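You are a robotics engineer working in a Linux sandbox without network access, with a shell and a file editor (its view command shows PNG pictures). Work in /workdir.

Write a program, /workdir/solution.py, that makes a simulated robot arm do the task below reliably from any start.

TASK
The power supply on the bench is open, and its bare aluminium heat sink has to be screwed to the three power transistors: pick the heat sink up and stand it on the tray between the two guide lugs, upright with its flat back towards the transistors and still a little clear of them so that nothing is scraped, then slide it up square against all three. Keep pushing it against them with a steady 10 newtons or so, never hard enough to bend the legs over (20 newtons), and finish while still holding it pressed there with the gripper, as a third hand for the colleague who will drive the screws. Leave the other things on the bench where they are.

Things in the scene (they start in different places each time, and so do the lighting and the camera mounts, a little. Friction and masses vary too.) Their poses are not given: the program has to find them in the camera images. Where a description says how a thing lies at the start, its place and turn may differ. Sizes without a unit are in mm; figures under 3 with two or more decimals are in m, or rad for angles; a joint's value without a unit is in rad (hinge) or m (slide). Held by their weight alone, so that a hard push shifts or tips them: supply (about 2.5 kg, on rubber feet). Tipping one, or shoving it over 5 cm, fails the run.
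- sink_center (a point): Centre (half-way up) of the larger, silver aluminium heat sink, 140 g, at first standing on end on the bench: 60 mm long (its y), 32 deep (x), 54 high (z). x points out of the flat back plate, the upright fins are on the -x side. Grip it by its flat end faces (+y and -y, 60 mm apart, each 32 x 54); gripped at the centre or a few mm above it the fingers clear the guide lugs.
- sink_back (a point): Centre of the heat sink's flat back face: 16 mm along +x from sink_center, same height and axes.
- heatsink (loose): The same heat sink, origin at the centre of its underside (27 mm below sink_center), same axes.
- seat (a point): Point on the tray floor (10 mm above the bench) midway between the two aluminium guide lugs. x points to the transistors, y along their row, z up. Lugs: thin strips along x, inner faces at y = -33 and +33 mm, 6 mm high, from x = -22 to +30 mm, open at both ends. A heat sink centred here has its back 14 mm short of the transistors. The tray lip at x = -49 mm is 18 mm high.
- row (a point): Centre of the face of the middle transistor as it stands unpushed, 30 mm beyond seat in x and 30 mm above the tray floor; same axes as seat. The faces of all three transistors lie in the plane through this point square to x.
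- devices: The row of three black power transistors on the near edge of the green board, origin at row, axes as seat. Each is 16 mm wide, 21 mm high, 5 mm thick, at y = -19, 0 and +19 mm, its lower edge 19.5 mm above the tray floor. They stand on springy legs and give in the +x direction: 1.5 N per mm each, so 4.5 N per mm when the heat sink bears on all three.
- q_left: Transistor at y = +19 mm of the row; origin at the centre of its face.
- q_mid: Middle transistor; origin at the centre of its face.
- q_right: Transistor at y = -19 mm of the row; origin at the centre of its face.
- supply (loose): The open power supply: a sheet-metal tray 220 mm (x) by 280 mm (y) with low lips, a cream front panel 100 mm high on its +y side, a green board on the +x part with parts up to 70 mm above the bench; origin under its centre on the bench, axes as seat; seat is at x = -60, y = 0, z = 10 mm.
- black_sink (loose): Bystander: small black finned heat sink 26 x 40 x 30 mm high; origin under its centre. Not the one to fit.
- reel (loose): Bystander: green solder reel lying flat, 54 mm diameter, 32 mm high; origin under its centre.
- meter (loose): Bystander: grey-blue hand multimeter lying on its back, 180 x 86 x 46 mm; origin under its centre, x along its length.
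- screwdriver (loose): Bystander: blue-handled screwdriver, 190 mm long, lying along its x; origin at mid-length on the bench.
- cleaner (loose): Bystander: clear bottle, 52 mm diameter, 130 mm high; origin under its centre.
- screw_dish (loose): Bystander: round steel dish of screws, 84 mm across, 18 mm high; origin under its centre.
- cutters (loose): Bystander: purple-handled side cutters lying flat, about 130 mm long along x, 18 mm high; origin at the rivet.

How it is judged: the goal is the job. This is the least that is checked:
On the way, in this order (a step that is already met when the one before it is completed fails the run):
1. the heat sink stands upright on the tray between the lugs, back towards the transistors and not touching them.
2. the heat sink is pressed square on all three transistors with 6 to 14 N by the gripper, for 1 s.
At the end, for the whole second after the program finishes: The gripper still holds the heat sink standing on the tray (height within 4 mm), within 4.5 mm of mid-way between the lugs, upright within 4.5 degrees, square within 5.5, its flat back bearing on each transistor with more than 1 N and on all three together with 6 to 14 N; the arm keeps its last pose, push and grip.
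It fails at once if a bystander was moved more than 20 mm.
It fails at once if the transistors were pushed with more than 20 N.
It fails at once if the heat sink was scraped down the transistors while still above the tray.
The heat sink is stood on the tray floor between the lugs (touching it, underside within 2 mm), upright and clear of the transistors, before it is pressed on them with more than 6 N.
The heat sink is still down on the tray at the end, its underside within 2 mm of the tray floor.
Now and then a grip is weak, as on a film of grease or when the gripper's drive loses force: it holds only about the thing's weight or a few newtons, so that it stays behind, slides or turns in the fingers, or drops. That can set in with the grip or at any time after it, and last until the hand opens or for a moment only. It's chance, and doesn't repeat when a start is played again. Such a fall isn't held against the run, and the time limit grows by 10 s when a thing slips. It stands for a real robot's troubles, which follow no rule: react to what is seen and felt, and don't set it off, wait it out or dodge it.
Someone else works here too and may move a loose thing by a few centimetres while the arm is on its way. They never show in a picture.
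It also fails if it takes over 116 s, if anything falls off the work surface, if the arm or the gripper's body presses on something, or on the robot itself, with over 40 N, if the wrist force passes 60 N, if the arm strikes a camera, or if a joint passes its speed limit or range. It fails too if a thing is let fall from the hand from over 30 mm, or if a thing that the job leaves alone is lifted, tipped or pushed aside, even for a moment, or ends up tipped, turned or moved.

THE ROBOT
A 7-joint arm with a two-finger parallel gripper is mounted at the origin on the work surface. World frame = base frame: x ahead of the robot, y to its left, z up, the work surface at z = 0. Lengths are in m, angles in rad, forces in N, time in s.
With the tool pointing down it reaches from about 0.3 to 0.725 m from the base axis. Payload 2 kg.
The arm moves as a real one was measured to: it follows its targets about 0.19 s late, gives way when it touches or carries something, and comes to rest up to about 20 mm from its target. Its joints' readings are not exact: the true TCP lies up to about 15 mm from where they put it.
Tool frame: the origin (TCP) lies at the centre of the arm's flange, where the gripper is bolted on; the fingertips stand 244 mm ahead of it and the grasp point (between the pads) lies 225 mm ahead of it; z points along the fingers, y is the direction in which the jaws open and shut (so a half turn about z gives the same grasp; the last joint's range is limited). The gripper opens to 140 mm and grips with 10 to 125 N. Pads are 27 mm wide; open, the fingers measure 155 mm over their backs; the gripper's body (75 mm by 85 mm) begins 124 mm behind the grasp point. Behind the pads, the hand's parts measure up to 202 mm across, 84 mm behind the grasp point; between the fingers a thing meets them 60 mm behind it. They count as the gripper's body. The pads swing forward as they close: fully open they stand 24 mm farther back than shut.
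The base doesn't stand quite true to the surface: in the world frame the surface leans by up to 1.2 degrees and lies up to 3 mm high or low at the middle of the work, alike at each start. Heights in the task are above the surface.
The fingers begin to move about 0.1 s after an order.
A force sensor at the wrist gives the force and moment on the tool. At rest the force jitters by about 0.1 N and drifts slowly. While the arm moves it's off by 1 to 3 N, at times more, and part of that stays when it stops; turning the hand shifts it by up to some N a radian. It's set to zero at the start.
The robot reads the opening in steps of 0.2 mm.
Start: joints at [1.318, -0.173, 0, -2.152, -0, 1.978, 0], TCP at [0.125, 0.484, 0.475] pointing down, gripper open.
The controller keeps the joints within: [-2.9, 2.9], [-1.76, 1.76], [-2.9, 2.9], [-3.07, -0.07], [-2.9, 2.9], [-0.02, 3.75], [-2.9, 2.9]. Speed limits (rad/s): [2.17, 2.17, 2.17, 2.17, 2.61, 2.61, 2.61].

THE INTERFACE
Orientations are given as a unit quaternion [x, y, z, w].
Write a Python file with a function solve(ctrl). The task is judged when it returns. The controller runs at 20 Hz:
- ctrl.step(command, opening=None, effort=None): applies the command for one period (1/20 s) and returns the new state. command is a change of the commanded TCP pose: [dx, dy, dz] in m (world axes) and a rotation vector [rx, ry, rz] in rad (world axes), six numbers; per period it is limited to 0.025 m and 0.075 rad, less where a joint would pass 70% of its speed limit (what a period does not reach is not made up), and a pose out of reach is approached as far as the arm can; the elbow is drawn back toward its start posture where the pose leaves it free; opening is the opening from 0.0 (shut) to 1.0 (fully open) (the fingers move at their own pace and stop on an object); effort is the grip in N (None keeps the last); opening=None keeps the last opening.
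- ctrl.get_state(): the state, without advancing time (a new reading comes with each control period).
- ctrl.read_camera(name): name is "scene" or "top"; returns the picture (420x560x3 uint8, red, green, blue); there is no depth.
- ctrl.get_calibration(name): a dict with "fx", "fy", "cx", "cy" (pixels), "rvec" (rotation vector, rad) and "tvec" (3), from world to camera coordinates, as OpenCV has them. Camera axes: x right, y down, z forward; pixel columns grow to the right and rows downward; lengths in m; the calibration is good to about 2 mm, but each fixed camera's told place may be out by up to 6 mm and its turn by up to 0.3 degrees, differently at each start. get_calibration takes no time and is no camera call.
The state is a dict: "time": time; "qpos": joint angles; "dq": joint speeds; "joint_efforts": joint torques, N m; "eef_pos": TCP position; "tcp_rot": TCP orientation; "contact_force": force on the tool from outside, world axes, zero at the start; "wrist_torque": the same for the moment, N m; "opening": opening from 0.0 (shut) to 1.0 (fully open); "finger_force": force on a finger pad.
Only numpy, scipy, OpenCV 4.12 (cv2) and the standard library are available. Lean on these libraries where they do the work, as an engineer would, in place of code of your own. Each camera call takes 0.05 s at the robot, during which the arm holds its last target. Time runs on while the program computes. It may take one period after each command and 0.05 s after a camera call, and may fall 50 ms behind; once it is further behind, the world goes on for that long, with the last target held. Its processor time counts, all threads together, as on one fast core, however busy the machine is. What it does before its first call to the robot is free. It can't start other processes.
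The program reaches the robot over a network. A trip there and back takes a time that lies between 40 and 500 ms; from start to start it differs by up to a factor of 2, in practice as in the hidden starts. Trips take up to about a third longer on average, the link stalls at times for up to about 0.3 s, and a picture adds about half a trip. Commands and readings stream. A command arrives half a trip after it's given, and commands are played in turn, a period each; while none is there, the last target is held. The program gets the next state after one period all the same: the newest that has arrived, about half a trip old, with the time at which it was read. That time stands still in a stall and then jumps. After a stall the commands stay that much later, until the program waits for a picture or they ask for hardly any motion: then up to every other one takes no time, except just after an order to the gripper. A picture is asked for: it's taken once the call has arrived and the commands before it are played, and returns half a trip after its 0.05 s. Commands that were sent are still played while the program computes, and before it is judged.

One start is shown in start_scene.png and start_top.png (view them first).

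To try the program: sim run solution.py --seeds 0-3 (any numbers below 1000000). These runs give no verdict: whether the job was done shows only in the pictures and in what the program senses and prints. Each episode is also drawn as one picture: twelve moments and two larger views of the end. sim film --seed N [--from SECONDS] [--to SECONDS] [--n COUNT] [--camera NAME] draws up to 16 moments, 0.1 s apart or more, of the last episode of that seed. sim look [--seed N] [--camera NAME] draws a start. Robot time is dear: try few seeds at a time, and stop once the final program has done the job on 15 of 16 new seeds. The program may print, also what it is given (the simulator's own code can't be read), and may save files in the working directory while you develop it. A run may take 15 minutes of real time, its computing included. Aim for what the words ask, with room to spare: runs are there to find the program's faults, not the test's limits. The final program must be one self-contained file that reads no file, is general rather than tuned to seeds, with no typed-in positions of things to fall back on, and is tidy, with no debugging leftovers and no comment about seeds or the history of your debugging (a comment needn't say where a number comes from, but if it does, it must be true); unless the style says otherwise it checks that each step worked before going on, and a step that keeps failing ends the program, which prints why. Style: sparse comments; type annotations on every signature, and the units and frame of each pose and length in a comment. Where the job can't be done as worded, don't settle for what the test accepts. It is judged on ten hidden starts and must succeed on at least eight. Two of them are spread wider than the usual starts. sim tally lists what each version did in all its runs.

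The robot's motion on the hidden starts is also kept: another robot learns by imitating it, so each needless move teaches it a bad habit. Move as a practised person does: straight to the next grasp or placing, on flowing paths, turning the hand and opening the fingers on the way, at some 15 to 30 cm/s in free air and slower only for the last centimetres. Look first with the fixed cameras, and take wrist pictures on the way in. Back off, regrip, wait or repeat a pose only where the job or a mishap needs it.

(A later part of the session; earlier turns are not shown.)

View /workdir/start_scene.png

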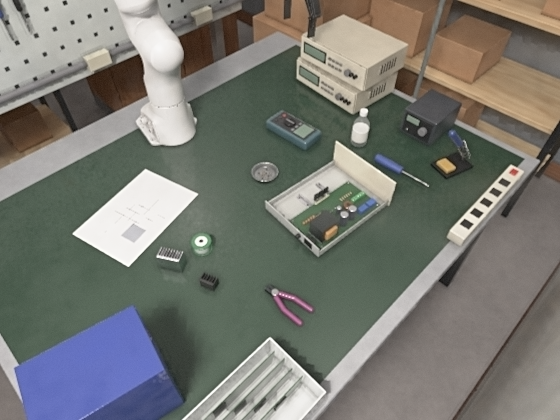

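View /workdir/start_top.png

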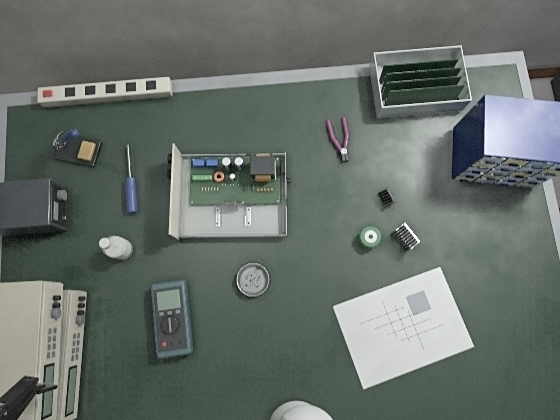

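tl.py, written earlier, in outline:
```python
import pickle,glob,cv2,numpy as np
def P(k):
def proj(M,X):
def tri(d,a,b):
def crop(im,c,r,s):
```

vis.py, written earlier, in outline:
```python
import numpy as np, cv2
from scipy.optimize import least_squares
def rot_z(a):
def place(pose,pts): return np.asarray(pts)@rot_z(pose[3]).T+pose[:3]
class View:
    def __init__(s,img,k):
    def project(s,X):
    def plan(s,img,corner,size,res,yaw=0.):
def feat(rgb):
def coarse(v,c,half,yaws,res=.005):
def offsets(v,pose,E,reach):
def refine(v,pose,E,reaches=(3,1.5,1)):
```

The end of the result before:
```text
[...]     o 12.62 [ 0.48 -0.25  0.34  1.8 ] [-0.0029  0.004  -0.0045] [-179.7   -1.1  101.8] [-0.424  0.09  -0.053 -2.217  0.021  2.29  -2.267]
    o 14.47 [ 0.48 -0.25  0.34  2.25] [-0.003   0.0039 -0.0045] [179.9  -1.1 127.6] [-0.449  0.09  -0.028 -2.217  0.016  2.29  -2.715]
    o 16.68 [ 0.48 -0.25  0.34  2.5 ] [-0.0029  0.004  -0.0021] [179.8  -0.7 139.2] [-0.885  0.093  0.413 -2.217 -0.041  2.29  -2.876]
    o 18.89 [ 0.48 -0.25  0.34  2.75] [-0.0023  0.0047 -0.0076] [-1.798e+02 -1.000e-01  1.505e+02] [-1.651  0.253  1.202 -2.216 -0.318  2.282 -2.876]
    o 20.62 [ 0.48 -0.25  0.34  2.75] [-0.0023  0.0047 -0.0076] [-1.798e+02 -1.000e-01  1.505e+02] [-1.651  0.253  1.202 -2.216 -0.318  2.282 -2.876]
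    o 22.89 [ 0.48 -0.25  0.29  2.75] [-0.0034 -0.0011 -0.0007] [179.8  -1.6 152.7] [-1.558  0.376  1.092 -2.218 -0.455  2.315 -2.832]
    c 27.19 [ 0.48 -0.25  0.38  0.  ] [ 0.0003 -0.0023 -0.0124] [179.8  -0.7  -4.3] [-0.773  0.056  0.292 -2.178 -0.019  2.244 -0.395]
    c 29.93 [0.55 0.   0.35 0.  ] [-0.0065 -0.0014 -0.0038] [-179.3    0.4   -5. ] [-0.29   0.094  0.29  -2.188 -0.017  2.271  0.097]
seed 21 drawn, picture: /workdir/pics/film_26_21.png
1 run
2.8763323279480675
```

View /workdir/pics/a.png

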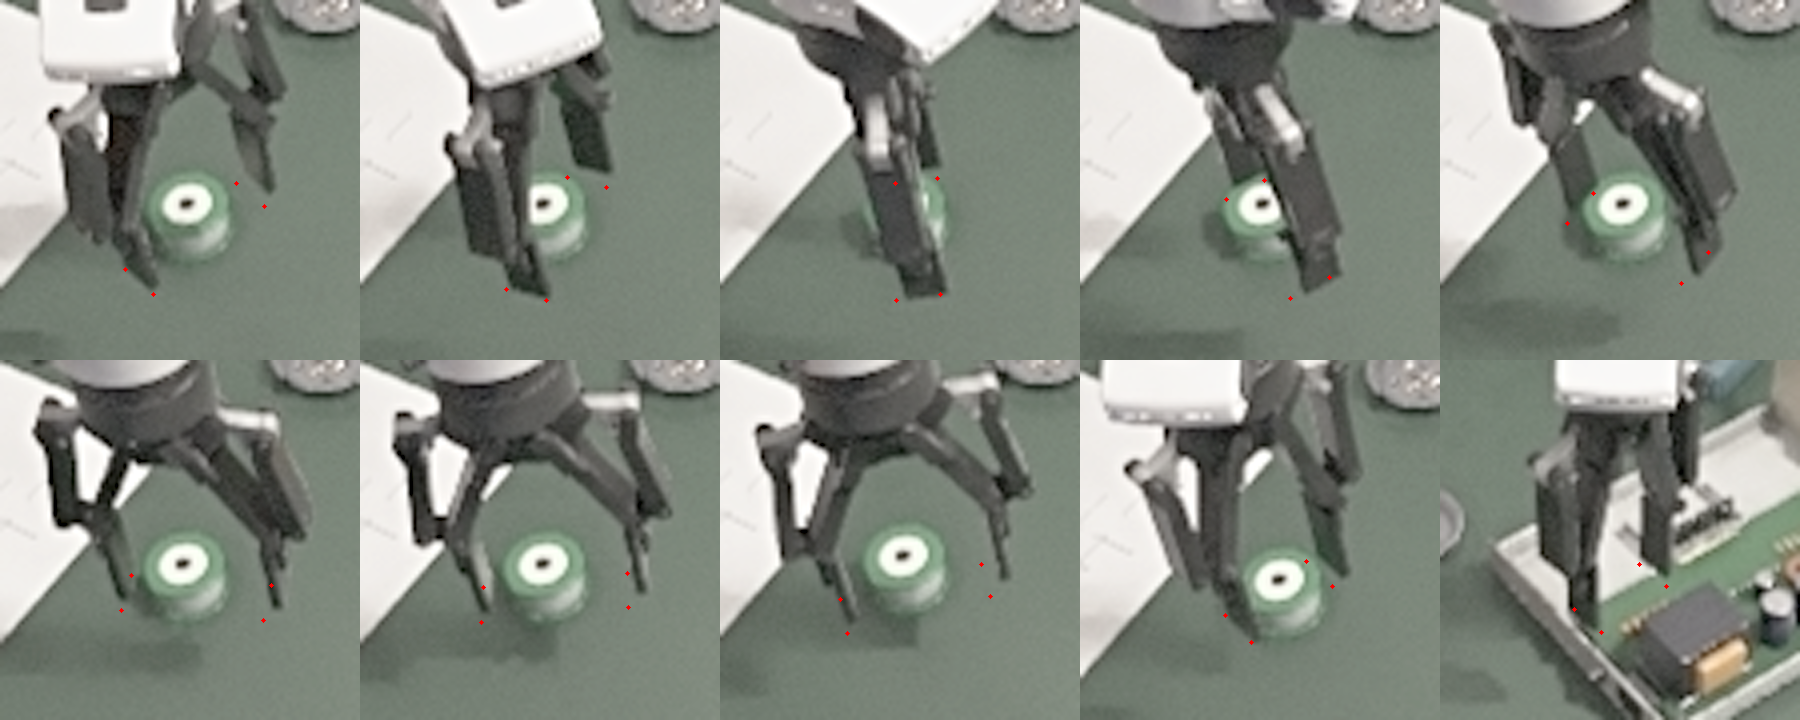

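```bash
cd /workdir; cat > gm.py <<'E'
from tl import *;from vis import *
from scipy.spatial.transform import Rotation as Ro
from scipy.optimize import minimize
np.set_printoptions(precision=1,suppress=True,linewidth=170)
I2=pickle.load(open('data/t2.pkl','rb'))[1];I1=pickle.load(open('data/t1.pkl','rb'))[1]
I=[(0,d) for d in I2[:8]+I2[10:]]+[(1,d) for d in I1[1:3]]
def dark(rgb):
    g=rgb.mean(2);c=cv2.GaussianBlur(rgb[...,1]-(rgb[...,0]+rgb[...,2])/2,(0,0),.6)
    return np.clip(1.4-abs(c)/(.07*g+4),0,1)*np.clip((150-g)/60,0,1)
def links(op,p):
    w=op*70;th=np.arcsin(w/100-.049);tip=144+100*np.cos(th)
    B=(w+p[0],tip-p[1]);Dd=(w+p[2],tip-p[3]);C=(30.6+p[4]*np.sin(th+p[5]/50),p[6]+p[4]*np.cos(th+p[5]/50))
    return [((w+3.75,tip),(w+3.75,tip-p[7]),7.5,27),((12.7,p[8]),B,p[9],p[10]),(C,Dd,p[11],p[12]),(Dd,(w+6,tip-p[13]),p[14],p[15])]
def sil(v,s,off,p,c,r,k=4):
    R=Ro.from_quat(s['tcp_rot']).as_matrix();M=np.zeros((2*r*k,2*r*k),np.uint8)
    for a,b,t,wd in links(s['opening'],p):
        a,b=np.array(a),np.array(b);n=(b-a)[::-1]*[1,-1];n*=t/2/np.linalg.norm(n)
        for sg in(1,-1):
            X=np.array([[x,sg*q[0],q[1]] for q in(a+n,a-n,b+n,b-n) for x in(-wd/2,wd/2)])*MM@R.T+s['eef_pos']+off
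            cv2.fillConvexPoly(M,cv2.convexHull(np.round(((v.project(X)-c+r+.5)*k-.5)*16).astype(np.int32)),255,cv2.LINE_8,4)
    return cv2.resize(M,None,fx=1/k,fy=1/k,interpolation=cv2.INTER_AREA)/np.float32(255)
r=45;X=[]
for run,d in I:
    v=View(d['scene'],d['scene_cal']);s=d['state'];R=Ro.from_quat(s['tcp_rot']);c=np.round(v.project(s['eef_pos']+R.apply([0,0,.18]))).astype(int)
    F=dark(v.rgb)[c[1]-r:c[1]+r,c[0]-r:c[0]+r];ax=v.project(s['eef_pos']+R.apply([[0,0,.13],[0,0,.2]]))-c+r;u=(ax[1]-ax[0])/np.linalg.norm(ax[1]-ax[0])
    yy,xx=np.mgrid[:2*r,:2*r];W=(((xx-ax[0,0])*u[0]+(yy-ax[0,1])*u[1])>0)*1.
    X.append((run,v,s,c,F,W))
def cost(x): return sum((W*(sil(v,s,np.r_[x[16+2*run:18+2*run],0]*MM,x,c,r)-F)**2).sum() for run,v,s,c,F,W in X)
x=np.array([17,70,35,70,32,70,66,65,72,12,35,12,27,50,12,20,0,5,0,0.])
best=cost(x)
for st in(4,4,2,2,2,1,1,1,.5,.5):
    for i in list(range(16,20))+list(range(16)):
        for sg in(1,-1):
            while True:
                y=x.copy();y[i]+=sg*st;c=cost(y)
                if c<best: best,x=c,y
                else: break
print(best,x)
T=[]
for run,v,s,c,F,W in X:
    S=sil(v,s,np.r_[x[16+2*run:18+2*run],0]*MM,x,c,r);T.append(cv2.resize(np.dstack([F,F,S])*(.5+.5*W[...,None])*255,None,fx=4,fy=4,interpolation=0))
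cv2.imwrite('pics/a.png',np.vstack([np.hstack(T[i:i+4]) for i in(0,4,8)]).astype(np.uint8))
E
time python3 gm.py
```

View /workdir/pics/a.png

```text
5394.9181303395835 [ 5.5 63.  24.  64.  18.5 84.5 51.  52.  77.5 12.5 20.  15.  27.  47.5 13.  14.  -9.5 12.  -2.  10. ]

real	0m3.988s
user	0m4.353s
sys	0m0.204s
```

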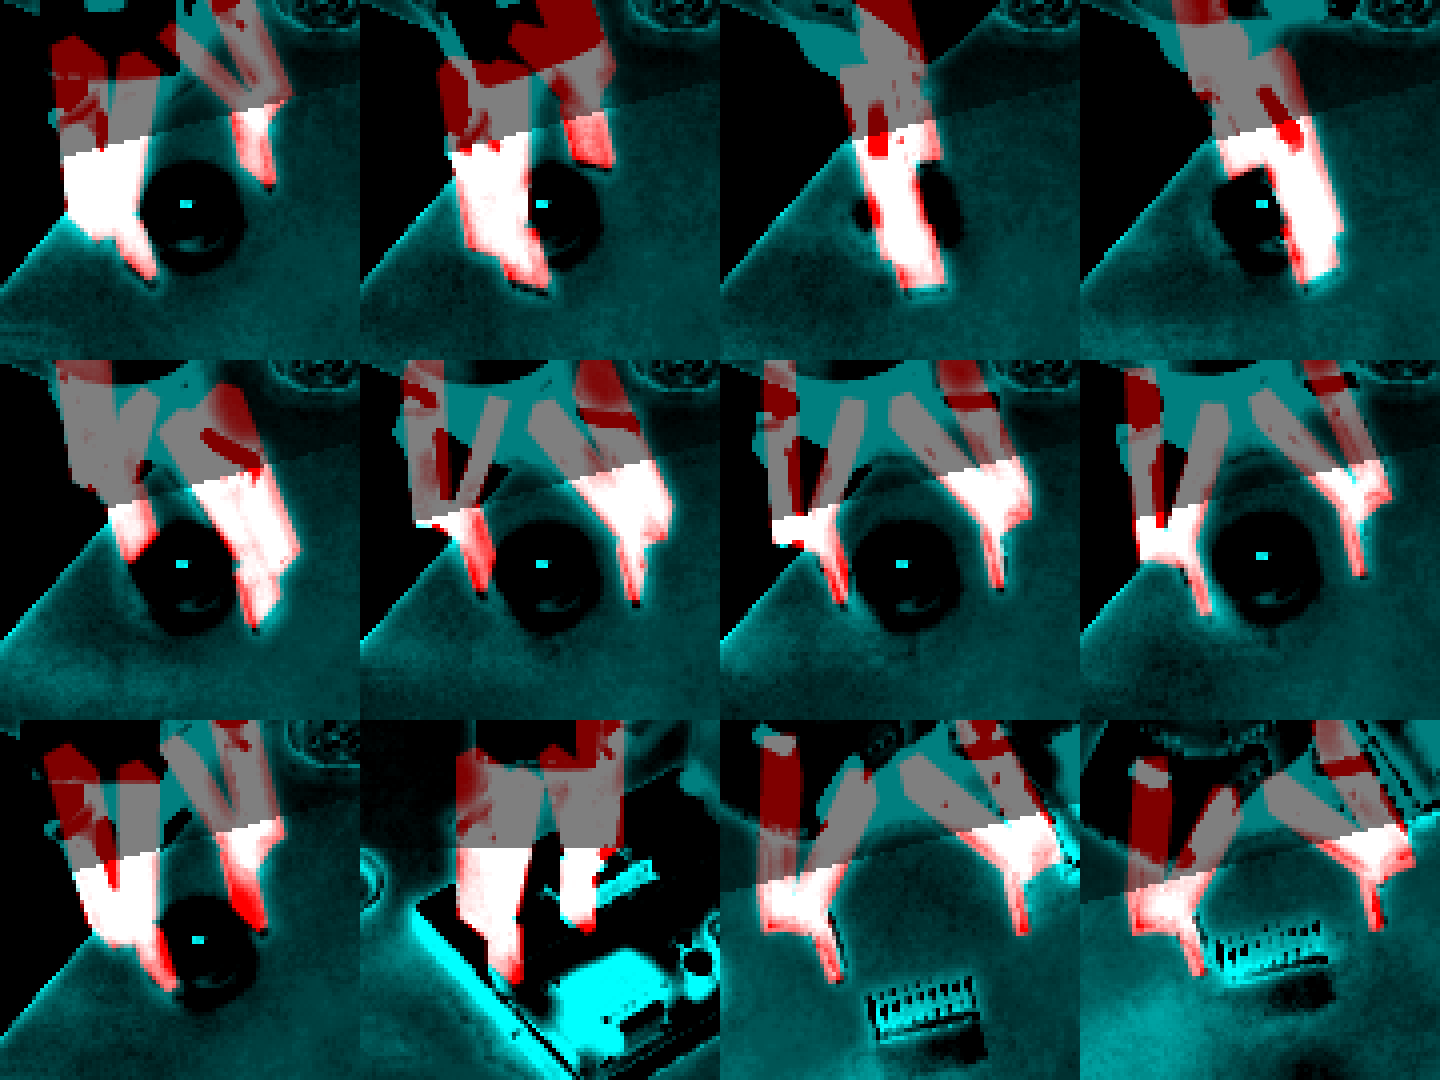

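```bash
cd /workdir; cat > solution.py <<'E'
"""Stand the heat sink between the supply's lugs and hold it against the transistors.

Unless a comment says otherwise, lengths are in m, angles in rad, forces in N, and everything is
in the bench frame: the world frame tilted and lowered so that the work surface is z = 0.
A pose is an array [x, y, z, yaw] in that frame.
"""
from collections.abc import Callable, Sequence
from typing import Any

import cv2
import numpy as np
from scipy.ndimage import convolve1d
from scipy.optimize import least_squares, minimize
from scipy.spatial.transform import Rotation
from scipy.special import ndtr

Array = np.ndarray
MM = 1e-3
DT = 0.05  # s, control period
UP = np.array([0.0, 0.0, 1.0, 0.0])  # pose step along bench z

# Bench frame in the world frame (rad, m): the fixed lean of the base, measured with the cameras.
LEAN = Rotation.from_rotvec(np.radians([1.04, -0.15, 0.0]))
BENCH_ORIGIN = np.array([0.0, 0.0, -0.0035])

GRASP_POINT = np.array([0.0, 0.0, 0.225])  # m, tool frame
FULL_OPENING = 0.140  # m
OPEN_WIDTH = 0.090  # m, between the pads on the way to a grasp
GRIP_FORCE = 80.0  # N
SINK_LENGTH, SINK_HEIGHT = 0.060, 0.054  # m, sink frame y and z
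GRIP_HEIGHT = 0.033  # m, grasp point above the sink's underside
SEAT = np.array([-0.060, 0.0, 0.010])  # m, supply frame
CONTACT_X = 0.014  # m, seat frame: the sink's centre when its back meets the transistors
SET_DOWN_X = -0.002  # m, seat frame
LUG_HEIGHT = 0.006  # m, above the tray floor
LOOK_HEIGHT, LOOK_BACK = 0.110, 0.070  # m, grasp point above and short of the sink's foot
CARRY_HEIGHT, HOVER_HEIGHT = 0.100, 0.066  # m, sink's underside above the bench
PUSH, REST = 10.0, 2.5  # N, on the transistors and on the tray

# Top faces of the supply: x0, x1, y0, y1, z in mm (supply frame), and RGB.
SUPPLY_FACES = [
    (-110, 110, -140, 140, 10, (185, 185, 180)), (-24, 104, -122, 114, 19, (70, 110, 70)),
    (76, 93, 41, 70, 36, (85, 110, 190)), (76, 93, 76, 105, 36, (85, 110, 190)),
    (34, 60, 24, 50, 30, (205, 140, 100)), (69, 89, -27, -7, 58, (215, 215, 215)),
    (69, 89, 5, 25, 58, (215, 215, 215)), (30, 48, -98, -62, 50, (180, 130, 70)),
    (42, 92, -110, -49, 70, (65, 65, 70)), (-113, 113, 140, 145, 100, (220, 215, 195))]
# Level lines of the supply: x0, y0, x1, y1, z in mm (supply frame); 1 = bright rim, 0 = step.
SUPPLY_LINES = [
    (-105, 142.5, 105, 142.5, 100, 1), (-100, -138.5, 100, -138.5, 41.5, 1),
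    (-109, -128, -109, 112, 28.6, 1), (109, -128, 109, 112, 28.6, 1),
    (-23.6, -116, -23.6, -43, 20.8, 0), (-15, 113.9, 30, 113.9, 18.8, 0),
    (50, -110, 84, -110, 69.6, 0), (50, -49, 70, -49, 71.5, 0), (41.8, -106, 41.8, -52, 70.3, 0),
    (93.2, -106, 93.2, -52, 66, 0), (76.4, 47, 76.4, 100, 35.9, 0), (93, 47, 93, 100, 35.8, 0),
    (80, 41.1, 90, 41.1, 36.5, 0), (80, 104.7, 90, 104.7, 35.1, 0), (12, -102, 12, -64, 28, 1)]
FIN_PITCH = 7.275  # mm, sink frame y


class Mishap(Exception):
    """A step did not work; the job can be taken up again."""


class GiveUp(Exception):
    """The job cannot go on."""


def rot_z(yaw: float) -> Array:
    c, s = np.cos(yaw), np.sin(yaw)
    return np.array([[c, -s, 0.0], [s, c, 0.0], [0.0, 0.0, 1.0]])


def wrap(angle: float) -> float:
    return (angle + np.pi) % (2 * np.pi) - np.pi


def from_frame(pose: Array, points: Sequence[float] | Array) -> Array:
    """Points (m) in the frame of `pose` -> bench frame."""
    return np.asarray(points) @ rot_z(pose[3]).T + pose[:3]


def to_frame(pose: Array, points: Array) -> Array:
    """Points (m) in the bench frame -> frame of `pose`."""
    return (points - pose[:3]) @ rot_z(pose[3])


def shifted(pose: Array, x: float = 0.0, y: float = 0.0, z: float = 0.0) -> Array:
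    """`pose` moved along its own axes (m)."""
    return np.append(from_frame(pose, [x, y, z]), pose[3])


# ---------------------------------------------------------------- vision

class View:
    """A picture and its projection from the bench frame, the camera moved by `shift` (m)."""

    def __init__(self, picture: Array, calibration: dict[str, Any], shift: Array) -> None:
        c = calibration
        self.rgb = picture.astype(np.float32)
        self.grey = cv2.transform(self.rgb, np.full((1, 3), 1 / 3))
        to_camera = Rotation.from_rotvec(np.ravel(c["rvec"]))
        turn = (to_camera * LEAN).as_matrix()
        self.eye = shift - turn.T @ (to_camera.apply(BENCH_ORIGIN) + np.ravel(c["tvec"]))
        lens = np.array([[c["fx"], 0, c["cx"]], [0, c["fy"], c["cy"]], [0, 0, 1]])
        self.matrix = lens @ np.column_stack([turn, -turn @ self.eye])

    def project(self, points: Array) -> Array:
        h = points @ self.matrix[:, :3].T + self.matrix[:, 3]
        return h[..., :2] / h[..., 2:]

    def ray(self, pixel: Array) -> Array:
        direction = np.linalg.solve(self.matrix[:, :3], np.append(pixel, 1.0))
        return direction / np.linalg.norm(direction)

    def plan(self, image: Array, centre: Array, axes: Array, half: Sequence[int]) -> Array:
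        """`image` resampled on a plane: 2 * half + 1 cells along the columns of `axes` (m)."""
        corner = centre - axes @ half
        warp = self.matrix @ np.vstack([np.column_stack([axes, corner]), [0, 0, 1]])
        flags = cv2.INTER_CUBIC | cv2.WARP_INVERSE_MAP
        size = (2 * half[0] + 1, 2 * half[1] + 1)
        return cv2.warpPerspective(image, warp, size, flags=flags, borderMode=cv2.BORDER_REPLICATE)


def high_pass(image: Array, sigma: float) -> Array:
    return image - cv2.GaussianBlur(image, (0, 0), sigma)


def colour_detail(rgb: Array) -> Array:
    r, g, b = cv2.split(rgb.astype(np.float32))
    return high_pass(cv2.GaussianBlur(cv2.merge([(r + g + b) / 6, r - g, b - g]), (0, 0), 0.8), 4)


def search_supply(view: View, centre: Array, reach: float, yaws: Array) -> Array:
    """Rough pose of the supply within `reach` (m) of `centre`, from its coloured faces."""
    cell, level, margin = 5 * MM, 0.02, 38
    half = round(reach / cell)
    plan = view.plan(view.rgb, np.append(centre[:2], level), np.eye(3, 2) * cell,
                     [half + margin] * 2)
    detail = colour_detail(plan)
    parallax = (centre[:2] - view.eye[:2]) / view.eye[2]
    found = []
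    for yaw in yaws:
        template = np.full((2 * margin + 1, 2 * margin + 1, 3), (75, 95, 80), np.uint8)
        for x0, x1, y0, y1, z, colour in SUPPLY_FACES:
            face = np.array([[x0, y0], [x1, y0], [x1, y1], [x0, y1]]) * MM @ rot_z(yaw)[:2, :2].T
            face = (face + parallax * (z * MM - level)) / cell + margin
            cv2.fillConvexPoly(template, np.int32(face * 16), colour, cv2.LINE_AA, 4)
        scores = cv2.matchTemplate(detail, colour_detail(template), cv2.TM_CCORR_NORMED)
        _, score, _, at = cv2.minMaxLoc(scores)
        found.append((score, *(centre[:2] + (np.array(at) - half) * cell), 0.0, yaw))
    return np.array(max(found)[1:])


def supply_segments() -> tuple[Array, Array]:
    """Sample points (m, supply frame) on short pieces of SUPPLY_LINES, and which are rims."""
    points, rims = [], []
    for x0, y0, x1, y1, z, rim in SUPPLY_LINES:
        count = max(1, round(np.hypot(x1 - x0, y1 - y0) / 45))
        points.append(np.linspace([x0, y0, z], [x1, y1, z], 12 * count).reshape(count, 12, 3))
        rims += [rim == 1] * count
    return np.concatenate(points) * MM, np.array(rims)


def fit_supply(view: View, guess: Array) -> tuple[float, Array]:
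    """Fit the supply's lines to the picture; returns the share that agree, and the pose."""
    points, rims = supply_segments()
    middles, free = points.mean(1), guess[[0, 1, 3]]
    for reach in (4.0, 2.5, 1.5, 1.0):  # pixels
        pixels = view.project(from_frame(np.insert(free, 2, 0.0), points))
        normals = (pixels[:, -1] - pixels[:, 0])[:, ::-1] * [-1, 1]
        normals /= np.linalg.norm(normals, axis=1, keepdims=True)
        steps = np.arange(-reach - 1.5, reach + 1.51, 0.125)
        grid = pixels[:, :, None] + steps[:, None] * normals[:, None, None]
        samples = cv2.remap(view.rgb, np.float32(grid).reshape(-1, len(steps), 2), None,
                            cv2.INTER_CUBIC)
        profile = samples.reshape(*grid.shape[:3], 3).mean(1)
        grey, steps = profile.mean(2), steps[12:-12]
        response = np.where(rims[:, None], grey[:, 12:-12] - (grey[:, 2:-22] + grey[:, 22:-2]) / 2,
                            np.linalg.norm(profile[:, 16:-8] - profile[:, 8:-16], axis=2))
        peak = (response * np.exp(-0.3 * (steps / reach) ** 2)).argmax(1)
        seen = pixels.mean(1) + normals * steps[peak, None]
        weight = np.clip(response[np.arange(len(peak)), peak] / 25, 0, 1)

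        def misfit(p: Array) -> Array:
            model = view.project(from_frame(np.insert(p, 2, 0.0), middles))
            return weight * ((model - seen) * normals).sum(1)

        fit = least_squares(misfit, free, loss="cauchy", f_scale=reach / 4,
                            x_scale=[MM, MM, 0.01], max_nfev=12)
        free = fit.x
    return float(np.mean((np.abs(fit.fun) < 0.4) & (weight > 0.7))), np.insert(free, 2, 0.0)


def comb(x: Array, y: Array) -> Array:
    """Brightness of the sink's top at x, y (mm, sink frame): back plate and nine fins."""
    def band(u: Array, low: float, high: float) -> Array:
        return ndtr((u - low) / 1.2) - ndtr((u - high) / 1.2)

    off_fin = y - np.clip(np.round(y / FIN_PITCH), -4, 4) * FIN_PITCH
    length = band(y, -30, 30)
    return band(x, 10, 16) * length + band(x, -16, 10) * (0.9 * band(off_fin, -0.9, 0.9)
                                                         + 0.1 * length)


class SinkMatcher:
    """Scores a plan view with cells of `cell` (m) for the sink's top, turned by `yaw`."""

    def __init__(self, cell: float, yaw: float) -> None:
        self.margin = round(0.038 / cell)
        u, v = np.meshgrid(*[np.arange(-self.margin, self.margin + 1) * cell / MM] * 2)
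        x, y = u * np.cos(yaw) + v * np.sin(yaw), v * np.cos(yaw) - u * np.sin(yaw)
        top = comb(x, y)
        self.terms = []
        for pattern, window in (
                (top, (abs(x) < 15) & (abs(y) < 29)),
                (high_pass(top, 6 * MM / cell), (abs(x) < 21) & (abs(y) < 35)),
                (np.cos(2 * np.pi * y / FIN_PITCH), (x > -15) & (x < 8) & (abs(y) < 29))):
            pattern = pattern - pattern[window].mean()
            window = np.float32(window / window.sum())
            self.terms.append((np.float32(pattern * window / np.sqrt((pattern ** 2 * window).sum())),
                               window))

    @staticmethod
    def layers(plan: Array, cell: float) -> list[Array]:
        """Brightness, thin bright things, and fine stripes."""
        level = np.log(np.maximum(plan, 0) + 40) - np.float32(5)
        disc = cv2.getStructuringElement(cv2.MORPH_ELLIPSE, (int(6.6 * MM / cell) * 2 + 1,) * 2)
        thin = cv2.morphologyEx(level, cv2.MORPH_TOPHAT, disc)
        return [level, high_pass(thin, 6 * MM / cell), high_pass(level, 2.25 * MM / cell)]

    def scores(self, layers: list[Array]) -> Array:
        total = 0.0
        for layer, (pattern, window), weight, noise in zip(
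                layers, self.terms, (0.33, 0.39, 0.28), (0.05, 0.08, 0.04)):
            match, mean, square = (cv2.matchTemplate(a, b, cv2.TM_CCORR) for a, b in (
                (layer, pattern), (layer, window), (layer * layer, window)))
            total = total + weight * match / np.sqrt(np.maximum(square - mean ** 2, 0) + noise ** 2)
        return total


CELL = 1.5 * MM
MATCHER = SinkMatcher(CELL, 0.0)


def match_sink(view: View, pose: Array, reach: float, pitch: float = 0.0) -> tuple[float, Array]:
    """Best score and pose of the sink within `reach` (m) of `pose`, at that height and yaw."""
    half = max(2, round(reach / CELL))
    axes = (rot_z(pose[3]) @ Rotation.from_rotvec([0, pitch, 0]).as_matrix())[:, :2] * CELL
    plan = view.plan(view.grey, pose[:3] + [0, 0, SINK_HEIGHT], axes, [half + MATCHER.margin] * 2)
    scores = MATCHER.scores(SinkMatcher.layers(plan, CELL))
    score, at = peak_of(scores)
    return score, pose + np.append(axes @ (at - half), 0.0)


def peak_of(scores: Array) -> tuple[float, Array]:
    """Highest value off the border, and its column and row to a fraction of a cell."""
    _, score, _, (i, j) = cv2.minMaxLoc(scores[1:-1, 1:-1])
    lines = scores[j + 1, i:i + 3], scores[j:j + 3, i + 1]
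    part = [np.clip((c - a) / (2 * max(2 * b - a - c, 1e-6)), -0.5, 0.5) for a, b, c in lines]
    return score, np.array([i + 1, j + 1]) + part


def find_sink(view: View, guess: Array, reach: float, swing: float) -> tuple[float, Array]:
    """The upright sink within `reach` (m) and `swing` (rad) of `guess`: score and pose."""
    def best(pose: Array, span: float, turns: Array) -> tuple[float, Array]:
        return max((match_sink(view, pose + [0, 0, 0, t], span) for t in turns), key=lambda m: m[0])

    count = round(swing / 0.1)
    _, pose = best(guess, reach, np.arange(-count, count + 1) * 0.1)
    return best(pose, 0.004, np.linspace(-0.06, 0.06, 9))


def sink_candidates(view: View, corners: Array, count: int) -> list[Array]:
    """Likely poses of an upright sink on the bench between two corners (m), best first."""
    cell, margin = 2.5 * MM, 15
    centre, half = corners.mean(0), np.int32(np.ptp(corners, axis=0) / 2 / cell)
    plan = view.plan(view.grey, np.append(centre, SINK_HEIGHT), np.eye(3, 2) * cell, half + margin)
    thin = SinkMatcher.layers(plan, cell)[1]
    energy = np.sqrt(cv2.blur(thin * thin, (23, 23)) + 0.08 ** 2)[margin:-margin, margin:-margin]
    maps = np.array([cv2.matchTemplate(thin, p, cv2.TM_CCORR) for p in ROUGH_PATTERNS])
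    scores, found = maps.max(0) / energy, []
    for _ in range(count):
        i, j = cv2.minMaxLoc(scores)[3]
        found.append(np.array([*(centre + ([i, j] - half) * cell), 0.0,
                               ROUGH_YAWS[maps[:, j, i].argmax()]]))
        cv2.circle(scores, (i, j), 6, 0.0, -1)
    return found


ROUGH_YAWS = np.radians(np.arange(-180, 180, 10))
ROUGH_PATTERNS = [SinkMatcher(2.5 * MM, yaw).terms[1][0] for yaw in ROUGH_YAWS]


def finger_links(width: float) -> list[Array]:
    """Corners (m, tool frame about the grasp point) of the finger links, pads `width` (m) apart."""
    w = width / 2 / MM
    swing = np.arcsin(w / 100 - 0.049)
    tip = 144 + 100 * np.cos(swing)
    heel = (w + 24, tip - 64)
    links = (  # two ends (y, z), thickness and breadth, in mm
        ((w + 3.75, tip), (w + 3.75, tip - 52), 7.5, 27),
        ((12.7, 77), (w + 5.5, tip - 63), 12.5, 20),
        ((30.6 + 18.5 * np.sin(swing + 1.69), 51 + 18.5 * np.cos(swing + 1.69)), heel, 15, 27),
        (heel, (w + 6, tip - 47.5), 13, 14))
    boxes = []
    for start, end, thickness, breadth in links:
        a, b = np.array(start), np.array(end)
        across = (b - a)[::-1] * [1, -1] * thickness / 2 / np.linalg.norm(b - a)
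        box = np.array([[x, *corner] for x in (-breadth / 2, breadth / 2)
                        for corner in (a + across, a - across, b + across, b - across)])
        boxes += [box * [1, side, 1] * MM - GRASP_POINT for side in (1, -1)]
    return boxes


def find_hand(view: View, point: Array, turn: Rotation, width: float) -> tuple[float, Array]:
    """Score, and how far (m, across the line of sight) the fingers are seen from `point`."""
    half, reach, fine = 45, 13, 4  # pixels, pixels, subdivisions of a pixel
    wrist, middle = view.project(point + turn.apply([[0, 0, -0.105], [0, 0, -0.045]]))
    middle = np.round(middle)
    shape = np.zeros(((2 * half + 1) * fine,) * 2, np.uint8)
    for box in finger_links(width):
        corners = (view.project(point + turn.apply(box)) - middle + half + 0.5) * fine - 0.5
        cv2.fillConvexPoly(shape, cv2.convexHull(np.int32(corners * 16)), 255, cv2.LINE_8, 4)
    shape = cv2.resize(shape, (2 * half + 1,) * 2, interpolation=cv2.INTER_AREA) / np.float32(255)
    grid = np.dstack(np.meshgrid(*[np.arange(-half, half + 1)] * 2)) + middle
    in_sight = np.float32((grid - wrist) @ (middle - wrist) > 0)[..., None]
    outline = -np.dstack(np.gradient(cv2.GaussianBlur(shape, (0, 0), 0.5))) * in_sight
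    patch = cv2.getRectSubPix(view.grey, (2 * (half + reach) + 1,) * 2, tuple(middle))
    slope = np.dstack(np.gradient(np.log(patch + 20)))
    slope /= np.linalg.norm(slope, axis=2, keepdims=True) + 0.12
    scores = cv2.matchTemplate(slope, outline, cv2.TM_CCORR) / np.linalg.norm(outline, axis=2).sum()
    score, at = peak_of(scores)
    seen = view.eye + view.ray(view.project(point) + at - reach) * np.linalg.norm(point - view.eye)
    return score, seen - point


# ---------------------------------------------------------------- motion

def hand_turn(yaw: float, pitch: float) -> Rotation:
    """Tool orientation, fingers down, pitched about the jaw axis."""
    return Rotation.from_euler("ZYX", [yaw, pitch, np.pi])


class Arm:
    """Steers the grasp point, as the joints report it, and trims out sag and joint friction."""

    def __init__(self, ctrl: Any) -> None:
        self.ctrl = ctrl
        self.read(ctrl.get_state())
        self.goal = np.append(self.point, self.turn.as_euler("ZYX")[0])  # pose asked for
        self.pitch = 0.0
        self.sent = (self.point - self.turn.apply(GRASP_POINT), self.turn)  # TCP
        self.trim = np.zeros(6)  # m and rad, bench axes
        self.goals, self.trims = [self.goal] * 40, [self.trim] * 40
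        self.lag = 10.0  # periods until a command shows in the readings
        self.jaws: tuple[float | None, float | None] = (None, None)

    def read(self, state: dict[str, Any]) -> None:
        self.time = state["time"]
        self.turn = LEAN.inv() * Rotation.from_quat(state["tcp_rot"])
        self.point = LEAN.inv().apply(state["eef_pos"] - BENCH_ORIGIN) + self.turn.apply(GRASP_POINT)
        self.force = LEAN.inv().apply(state["contact_force"])
        self.width = state["opening"] * FULL_OPENING
        self.squeeze = state["finger_force"]

    def set_jaws(self, width: float) -> None:
        self.jaws = (width / FULL_OPENING, GRIP_FORCE)

    def pose(self) -> Array:
        yaw = self.turn.as_euler("ZYX")[0]
        return np.append(self.point, self.goal[3] + wrap(yaw - self.goal[3]))

    def update_trim(self, gains: Array) -> None:
        """Compare the reading with the nearest recent goal; allow for trim still under way."""
        recent = np.array(self.goals[-5:-24:-1])
        lag = round(self.lag)
        age = int(np.linalg.norm((recent - self.pose()) * [1, 1, 1, 0.2], axis=1).argmin()) + 5
        speed = np.linalg.norm(np.diff(self.goals[-lag - 4:], axis=0) * [1, 1, 1, 0.2], axis=1) / DT
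        if speed.min() > 0.12:
            self.lag += 0.1 * (age - self.lag)
        goal = self.goals[-int(np.clip(age, 5, lag + 4))]
        error = np.append(goal[:3] - self.point,
                          (hand_turn(goal[3], self.pitch) * self.turn.inv()).as_rotvec())
        error -= self.trim - self.trims[-lag]
        axes = np.kron(np.eye(2), rot_z(self.goal[3]))
        gain = 0.25 / (1 + (speed.max() / 0.08) ** 2)
        limit = np.array([0.02, 0.02, 0.02, 0.06, 0.06, 0.25])
        self.trim = np.clip(self.trim + axes @ (gain * gains * (error @ axes)), -limit, limit)

    def step(self, goal: Array, trim: Sequence[float] = (1, 1, 1, 1, 1, 1)) -> None:
        """One period towards `goal`; `trim` weights the feedback along and about its axes."""
        self.update_trim(np.asarray(trim))
        self.goal = np.array(goal)
        self.goals = self.goals[1:] + [self.goal]
        self.trims = self.trims[1:] + [self.trim]
        turn = Rotation.from_rotvec(self.trim[3:]) * hand_turn(goal[3], self.pitch)
        tcp = goal[:3] + self.trim[:3] - turn.apply(GRASP_POINT)
        change = LEAN.apply([tcp - self.sent[0], (turn * self.sent[1].inv()).as_rotvec()])
        self.sent = (tcp, turn)
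        self.read(self.ctrl.step(change.ravel(), *self.jaws))

    def hold(self, seconds: float, trim: Sequence[float] = (0,) * 6) -> None:
        for _ in range(round(seconds / DT)):
            self.step(self.goal, trim)

    def route(self, legs: Sequence[tuple[Array, float]], blend: float) -> Array:
        """Poses, one per period, along (pose, m/s) legs with corners blended over `blend` s."""
        poses, times = [self.goal], [0.0]
        for pose, speed in legs:
            change = pose - poses[-1]
            times.append(times[-1] + max(np.linalg.norm(change[:3]) / speed, abs(change[3]) / 1.25))
            poses.append(pose)
        clock = np.arange(-blend / 2, times[-1] + blend / 2 + DT, DT)
        path = np.column_stack([np.interp(clock, times, column) for column in np.array(poses).T])
        window = np.hanning(2 * round(blend / DT / 2) + 1)
        return convolve1d(path, window / window.sum(), axis=0, mode="nearest")[2:-1]

    def move(self, legs: Sequence[tuple[Array, float]], blend: float = 0.7,
             watch: Callable[[], None] = lambda: None) -> None:
        for pose in self.route(legs, blend):
            self.step(pose)
            watch()


def arc(start: Array, end: Array, speed: float) -> list[tuple[Array, float]]:
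    """Legs that swing about the base from `start` to `end`, keeping the height until late."""
    u = np.linspace(0, 1, 21)[1:]
    radius, bearing = (np.interp(u, [0, 1], [f(p[1], p[0]) for p in (start, end)])
                       for f in (np.hypot, np.arctan2))
    poses = np.column_stack([radius * np.cos(bearing), radius * np.sin(bearing),
                             start[2] + (end[2] - start[2]) * u ** 2.5,
                             start[3] + (end[3] - start[3]) * u])
    return [(pose, speed) for pose in poses]


# ---------------------------------------------------------------- the job

class Job:
    def __init__(self, ctrl: Any) -> None:
        self.ctrl, self.arm = ctrl, Arm(ctrl)
        self.scene_shift = np.zeros(3)  # m, correction of the scene camera's place
        self.supply, self.sink = np.zeros(4), np.zeros(4)  # poses as seen
        self.hand_error = np.zeros(4)  # hand pose as seen less as reported
        self.held = np.zeros(4)  # sink pose as seen less hand pose as reported

    def look(self, camera: str = "scene") -> View:
        picture = self.ctrl.read_camera(camera)
        self.arm.read(self.ctrl.get_state())
        shift = self.scene_shift if camera == "scene" else np.zeros(3)
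        return View(picture, self.ctrl.get_calibration(camera), shift)

    def seat(self) -> Array:
        return shifted(self.supply, *SEAT)

    def survey(self) -> None:
        top, scene = self.look("top"), self.look()
        rough = search_supply(top, np.array([0.58, 0.0]), 0.36, np.radians(np.arange(-50, 51, 5)))
        top_share, from_top = fit_supply(top, rough)
        share, from_scene = max((fit_supply(scene, shifted(from_top, x)) for x in (-0.007, 0.007)),
                                key=lambda fit: fit[0])
        gap = np.append(from_scene[:3] - from_top[:3], 0.0)
        self.scene_shift = -gap[:3] / 2
        self.supply = from_scene - gap / 2
        found = []
        for guess in sink_candidates(top, np.array([[0.2, -0.6], [0.78, 0.45]]), 8):
            if np.all(np.abs(to_frame(from_top, guess[:3])[:2]) < [0.11, 0.14]):
                continue
            score, pose = find_sink(top, guess, 0.006, 0.1)
            found.append((score + match_sink(scene, pose + gap, 0.009)[0], pose + gap / 2))
        score, self.sink = max(found, key=lambda f: f[0])
        print("survey", top_share, share, self.supply.round(4), self.sink.round(4), sorted(round(f[0], 2) for f in found))

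    def grasp_pose(self) -> Array:
        """Hand pose, as reported, that grips the sink; the yaw keeps the last joint in range."""
        pose = self.sink + GRIP_HEIGHT * UP - self.hand_error
        bearing = np.arctan2(pose[1], pose[0])
        pose[3] = bearing + wrap(pose[3] - bearing)
        return pose

    def pick(self) -> None:
        arm = self.arm
        grasp = self.grasp_pose()
        stand_off = grasp + (LOOK_HEIGHT - GRIP_HEIGHT) * UP
        stand_off[:2] += LOOK_BACK * np.array([-0.35, 0.94])
        arm.set_jaws(OPEN_WIDTH)
        arm.move(arc(arm.goal, stand_off, 0.28), 0.9)
        arm.hold(0.3)
        view = self.look()
        hand_score, error = find_hand(view, arm.point, arm.turn, arm.width)
        self.hand_error = np.append(error, 0.0)
        score, sink = find_sink(view, self.sink, 0.055, 0.4)
        print("look", arm.time, round(hand_score, 2), (error / MM).round(1), round(score, 2), ((sink - self.sink) / MM).round(1), arm.lag)
        self.sink = sink
        grasp = self.grasp_pose()
        grasp[3] = arm.goal[3] + wrap(grasp[3] - arm.goal[3])
        arm.move([(grasp + 0.060 * UP, 0.16), (grasp + 0.015 * UP, 0.10), (grasp, 0.04)], 0.5)
        arm.hold(0.3, (1,) * 6)
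        arm.set_jaws(0.0)
        for _ in range(40):
            arm.step(arm.goal, (0,) * 6)
            if arm.squeeze > 15:
                break
        arm.hold(0.1)
        self.held = self.sink - arm.pose()
        arm.pitch = arm.turn.as_euler("ZYX")[1]
        print("grip", arm.time, ((arm.pose() - grasp) / MM).round(1), arm.width, arm.squeeze, np.degrees(arm.turn.as_euler("ZYX")).round(1))

    def carry(self) -> None:
        arm = self.arm
        start, rise = arm.goal, -self.held[2]
        hover = shifted(self.seat(), SET_DOWN_X) - self.hand_error
        hover[2] = rise + HOVER_HEIGHT
        above = np.array([*start[:2], rise + 0.06, start[3]])
        way = [above + u * (hover - above) for u in (0.2, 0.85)]
        way[0][2] = way[1][2] = rise + CARRY_HEIGHT
        arm.move([(above, 0.15), (way[0], 0.25), (way[1], 0.25), (hover, 0.15)], 0.7)
        arm.hold(0.45)
        view = self.look()
        share, supply = fit_supply(view, self.supply)
        hand_score, error = find_hand(view, arm.point, arm.turn, arm.width)
        guess = arm.pose() + np.append(error[:2], [-rise, 0.0])
        score, sink = find_sink(view, guess, 0.02, 0.0)
        print("hover", arm.time, share, ((supply - self.supply) / MM).round(1), round(hand_score, 2), (error / MM).round(1), round(score, 2), (to_frame(guess, sink[:3]) / MM).round(1), np.degrees(sink[3] - guess[3]).round(1))
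        self.supply = supply
        self.held = sink - arm.pose()
        self.held[3] /= 2

    def in_seat(self) -> Array:
        """The held sink's foot (m) in the seat frame."""
        return to_frame(self.seat(), self.arm.point + self.held[:3])

    def set_down(self) -> None:
        arm = self.arm
        target = shifted(self.seat(), SET_DOWN_X) - self.held
        over = target + (HOVER_HEIGHT - SEAT[2] - 0.008) * UP
        tare = arm.force
        path = arm.route([(over, 0.08), (target + 0.024 * UP, 0.06), (target + 0.012 * UP, 0.025), (target - 0.012 * UP, 0.012)], 0.4)
        rows = []
        for pose in path:
            arm.step(pose, (1, 1, 0, 1, 1, 1))
            rows.append((self.in_seat() / MM).round(1))
            if self.in_seat()[2] > 0.011:
                tare = tare + 0.2 * (arm.force - tare)
            if arm.force[2] - tare[2] > 2.0:
                break
        self.tare = tare
        print("landed", arm.time, (self.in_seat() / MM).round(1), [r.tolist() for r in rows[::6]], np.degrees(arm.turn.as_euler("ZYX")).round(1))
        arm.goal = arm.goals[-max(1, round(arm.lag) - 4)]

    def press(self) -> None:
        arm = self.arm
        axes = rot_z(self.supply[3])
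        steady = 0.0
        for _ in range(300):
            force = (arm.force - self.tare) @ axes
            ahead = to_frame(self.seat(), arm.goal[:3] + self.held[:3])[0]
            speed = np.array([0.0008 * (PUSH + force[0]), 0.0006 * force[1], 0.0008 * (force[2] - REST)])
            if ahead < CONTACT_X - 0.003 and force[0] > -4:
                speed[0] = 0.018
            arm.step(arm.goal + np.append(axes @ speed * DT, 0.0), (0, 0, 0, 0.5, 0.5, 0.5))
            steady = steady + DT if abs(PUSH + force[0]) < 1.2 else 0.0
            if steady > 1.3:
                break
        print("pressed", arm.time, force.round(1), (self.in_seat() / MM).round(1), np.degrees(arm.turn.as_euler("ZYX")).round(1), arm.width, arm.squeeze)


def solve(ctrl: Any) -> None:
    cv2.setNumThreads(1)
    job = Job(ctrl)
    job.survey()
    job.pick()
    job.carry()
    job.set_down()
    job.press()
E
cat > mk.sh <<'E'
#!/bin/bash
# development copy of the program with a recorder around the controller
cat solution.py - > dev.py <<'F'

import pickle, hashlib, time as _t, traceback
_solve = solve
class Rec:
    def __init__(s, c): s.c=c; s.L=[]; s.I=[]; s.job=None
    def get_state(s): return s.c.get_state()
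    def get_calibration(s, n): return s.c.get_calibration(n)
    def step(s, cmd, *a):
        st=s.c.step(cmd,*a); j=JOB[0]; s.L.append(dict(st=st,cmd=cmd,goal=j.arm.goal.copy(),trim=j.arm.trim.copy(),lag=j.arm.lag)); return st
    def read_camera(s, n):
        im=s.c.read_camera(n); j=JOB[0]
        s.I.append(dict(name=n,im=im,cal=s.c.get_calibration(n),st=s.c.get_state(),n=len(s.L),job={k:np.copy(v) for k,v in vars(j).items() if isinstance(v,np.ndarray)})); return im
JOB=[]
_init=Job.__init__
def _i(self,c): JOB[:]=[self]; _init(self,c)
Job.__init__=_i
def solve(ctrl):
    np.set_printoptions(suppress=True)
    r=Rec(ctrl)
    try:
        _solve(r)
        if 'after' in globals(): after(JOB[0])
        JOB[0].look()
    except Exception: print(traceback.format_exc())
    h=hashlib.md5(r.I[0]['im'].tobytes()).hexdigest()[:6]; print('ID',h)
    pickle.dump((r.L,r.I),open('/workdir/data/run_%s.pkl'%h,'wb'))
F
[ -n "$2" ] && cat $2 >> dev.py
sim run dev.py --seeds $1 > o.txt; awk '/^seed.*\(/{s=$2+0} / ID /{printf "mv data/run_%s.pkl data/r%03d.pkl\n",$2,s}' o.txt | sh; grep -v -e ' ID ' -e printed: o.txt
E
chmod +x mk.sh
cat > off.py <<'E'
import pickle,glob,time,numpy as np,cv2,solution as S
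cv2.setNumThreads(1);np.set_printoptions(suppress=True)
class C:
    def __init__(s,d): s.d=d
    def get_state(s): return s.d['state']
    def read_camera(s,n): return s.d[n]
    def get_calibration(s,n): return s.d[n+'_cal']
for f in sorted(glob.glob('data/s0*')):
    j=S.Job(C(pickle.load(open(f,'rb'))));t=time.process_time();j.survey();print(f,round(time.process_time()-t,2))
E
python3 off.py | paste - -
```

```text
survey 0.9032258064516129 0.7096774193548387 [ 0.6997  0.0021  0.     -0.2544] [ 0.5498 -0.1655  0.     -1.2667] [0.45, 0.47, 0.49, 0.52, 0.88, 0.95, 1.45]	data/s000.pkl 0.7
survey 0.8387096774193549 0.9032258064516129 [0.6803 0.0635 0.     0.2228] [ 0.4835 -0.2459  0.      0.015 ] [0.46, 0.48, 0.49, 0.52, 0.52, 1.09, 1.13, 1.45]	data/s001.pkl 0.73
survey 0.9354838709677419 0.967741935483871 [ 0.5363 -0.027   0.     -0.2039] [ 0.6185 -0.3106  0.     -0.4936] [0.49, 0.5, 0.53, 0.88, 1.53]	data/s002.pkl 0.58
survey 0.9032258064516129 1.0 [0.6361 0.0062 0.     0.0406] [ 0.4556 -0.4167  0.     -2.7225] [0.43, 0.47, 0.49, 0.52, 1.55]	data/s003.pkl 0.57
survey 0.8709677419354839 0.967741935483871 [ 0.7071 -0.0181  0.     -0.2097] [ 0.3754 -0.3308  0.     -2.3735] [0.44, 0.44, 0.48, 0.79, 0.82, 0.85, 0.99, 1.15]	data/s004.pkl 0.73
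survey 0.8064516129032258 0.9354838709677419 [ 0.6446  0.0619  0.     -0.11  ] [ 0.5164 -0.1878  0.     -0.5236] [0.49, 0.5, 0.52, 1.43]	data/s005.pkl 0.51
survey 0.8709677419354839 1.0 [ 0.5033  0.117   0.     -0.0602] [ 0.5183 -0.2292  0.     -0.5686] [0.45, 0.5, 0.52, 0.52, 0.96, 0.98, 1.13, 1.44]	data/s006.pkl 0.73
survey 0.9354838709677419 0.967741935483871 [ 0.5227  0.1115  0.     -0.1467] [ 0.3763 -0.4009  0.      0.4041] [0.38, 0.47, 0.48, 0.59, 0.61, 0.61, 1.31, 1.55]	data/s007.pkl 0.73
survey 0.9354838709677419 0.9032258064516129 [0.5667 0.1311 0.     0.1421] [ 0.5387 -0.2861  0.      1.3413] [0.49, 0.5, 0.51, 0.51, 0.52, 0.55, 1.31]	data/s008.pkl 0.67
survey 0.967741935483871 0.9354838709677419 [0.5769 0.091  0.     0.134 ] [ 0.5237 -0.1662  0.     -0.3491] [0.46, 0.48, 0.48, 0.48, 0.51, 0.81, 1.47]	data/s009.pkl 0.71
survey 0.9354838709677419 0.9032258064516129 [ 0.6276  0.0891  0.     -0.1806] [ 0.5631 -0.2731  0.      0.9277] [0.44, 0.47, 0.48, 0.48, 0.49, 0.51, 1.35]	data/s010.pkl 0.71
survey 0.9032258064516129 1.0 [ 0.5026  0.206   0.     -0.2354] [ 0.5305 -0.4581  0.      2.7475] [0.47, 0.51, 0.56, 0.59, 0.66, 0.76, 1.54]	data/s011.pkl 0.7
survey 0.967741935483871 0.967741935483871 [ 0.628   0.1919  0.     -0.1594] [0.6601 0.0312 0.     1.4113] [0.4, 0.5, 0.51, 0.53, 0.66, 0.67, 0.74, 0.81]	data/s012.pkl 0.81
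survey 1.0 1.0 [ 0.5898  0.1912  0.     -0.1236] [ 0.3795 -0.3039  0.     -2.603 ] [0.44, 0.45, 0.46, 0.53, 0.54, 0.54, 0.66, 1.38]	data/s013.pkl 0.79
survey 0.967741935483871 0.8387096774193549 [0.6891 0.1246 0.     0.178 ] [ 0.6129 -0.3245  0.      1.2367] [0.46, 0.53, 0.56, 0.56, 0.61, 0.62, 0.64, 1.23]	data/s014.pkl 0.9
survey 0.9354838709677419 0.967741935483871 [ 0.6177  0.2436  0.     -0.2321] [ 0.5394 -0.373   0.      1.3113] [0.52, 0.59, 0.6, 0.62, 0.63, 0.63, 0.65, 1.3]	data/s015.pkl 0.89
survey 0.9354838709677419 1.0 [ 0.6829  0.0853  0.     -0.0799] [ 0.3873 -0.3746  0.     -2.8971] [0.44, 0.48, 0.5, 0.51, 0.51, 0.51, 0.59, 1.34]	data/s016.pkl 0.88
survey 0.8064516129032258 0.8709677419354839 [ 0.697   0.0496  0.     -0.0657] [ 0.4295 -0.3628  0.      0.4936] [0.48, 0.49, 0.49, 0.5, 1.13, 1.54]	data/s017.pkl 0.73
survey 0.8709677419354839 0.9032258064516129 [ 0.5493  0.0102  0.     -0.2109] [ 0.5491 -0.347   0.     -1.5708] [0.46, 0.51, 0.52, 0.55, 0.85, 1.08, 1.35]	data/s018.pkl 0.76
survey 0.967741935483871 1.0 [ 0.6145  0.0657  0.     -0.2215] [ 0.4565 -0.2508  0.      0.1195] [0.49, 0.49, 0.51, 0.51, 0.51, 0.56, 0.6, 1.57]	data/s019.pkl 0.76
survey 0.7741935483870968 0.967741935483871 [ 0.652  -0.0159  0.      0.0065] [ 0.489  -0.3041  0.      1.4263] [0.52, 0.53, 0.54, 0.55, 0.56, 1.12, 1.39]	data/s020.pkl 0.82
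survey 0.9032258064516129 0.9354838709677419 [ 0.5279  0.1428  0.     -0.2083] [ 0.5516 -0.3962  0.     -1.0872] [0.41, 0.47, 0.5, 0.5, 0.51, 0.55, 0.6, 1.51]	data/s021.pkl 0.86
survey 0.2903225806451613 0.1935483870967742 [ 0.2264 -0.2829  0.      0.2503] [ 0.4939 -0.2342  0.      1.7453] [0.51, 0.53, 0.54, 0.54, 0.54, 0.56, 0.57, 1.41]	data/s022.pkl 0.91
survey 0.9032258064516129 0.967741935483871 [ 0.703   0.0769  0.     -0.1983] [ 0.7734 -0.4788  0.     -0.015 ] [0.54, 0.54, 0.55, 0.56, 0.63, 0.63, 0.63, 0.67]	data/s023.pkl 0.9
```

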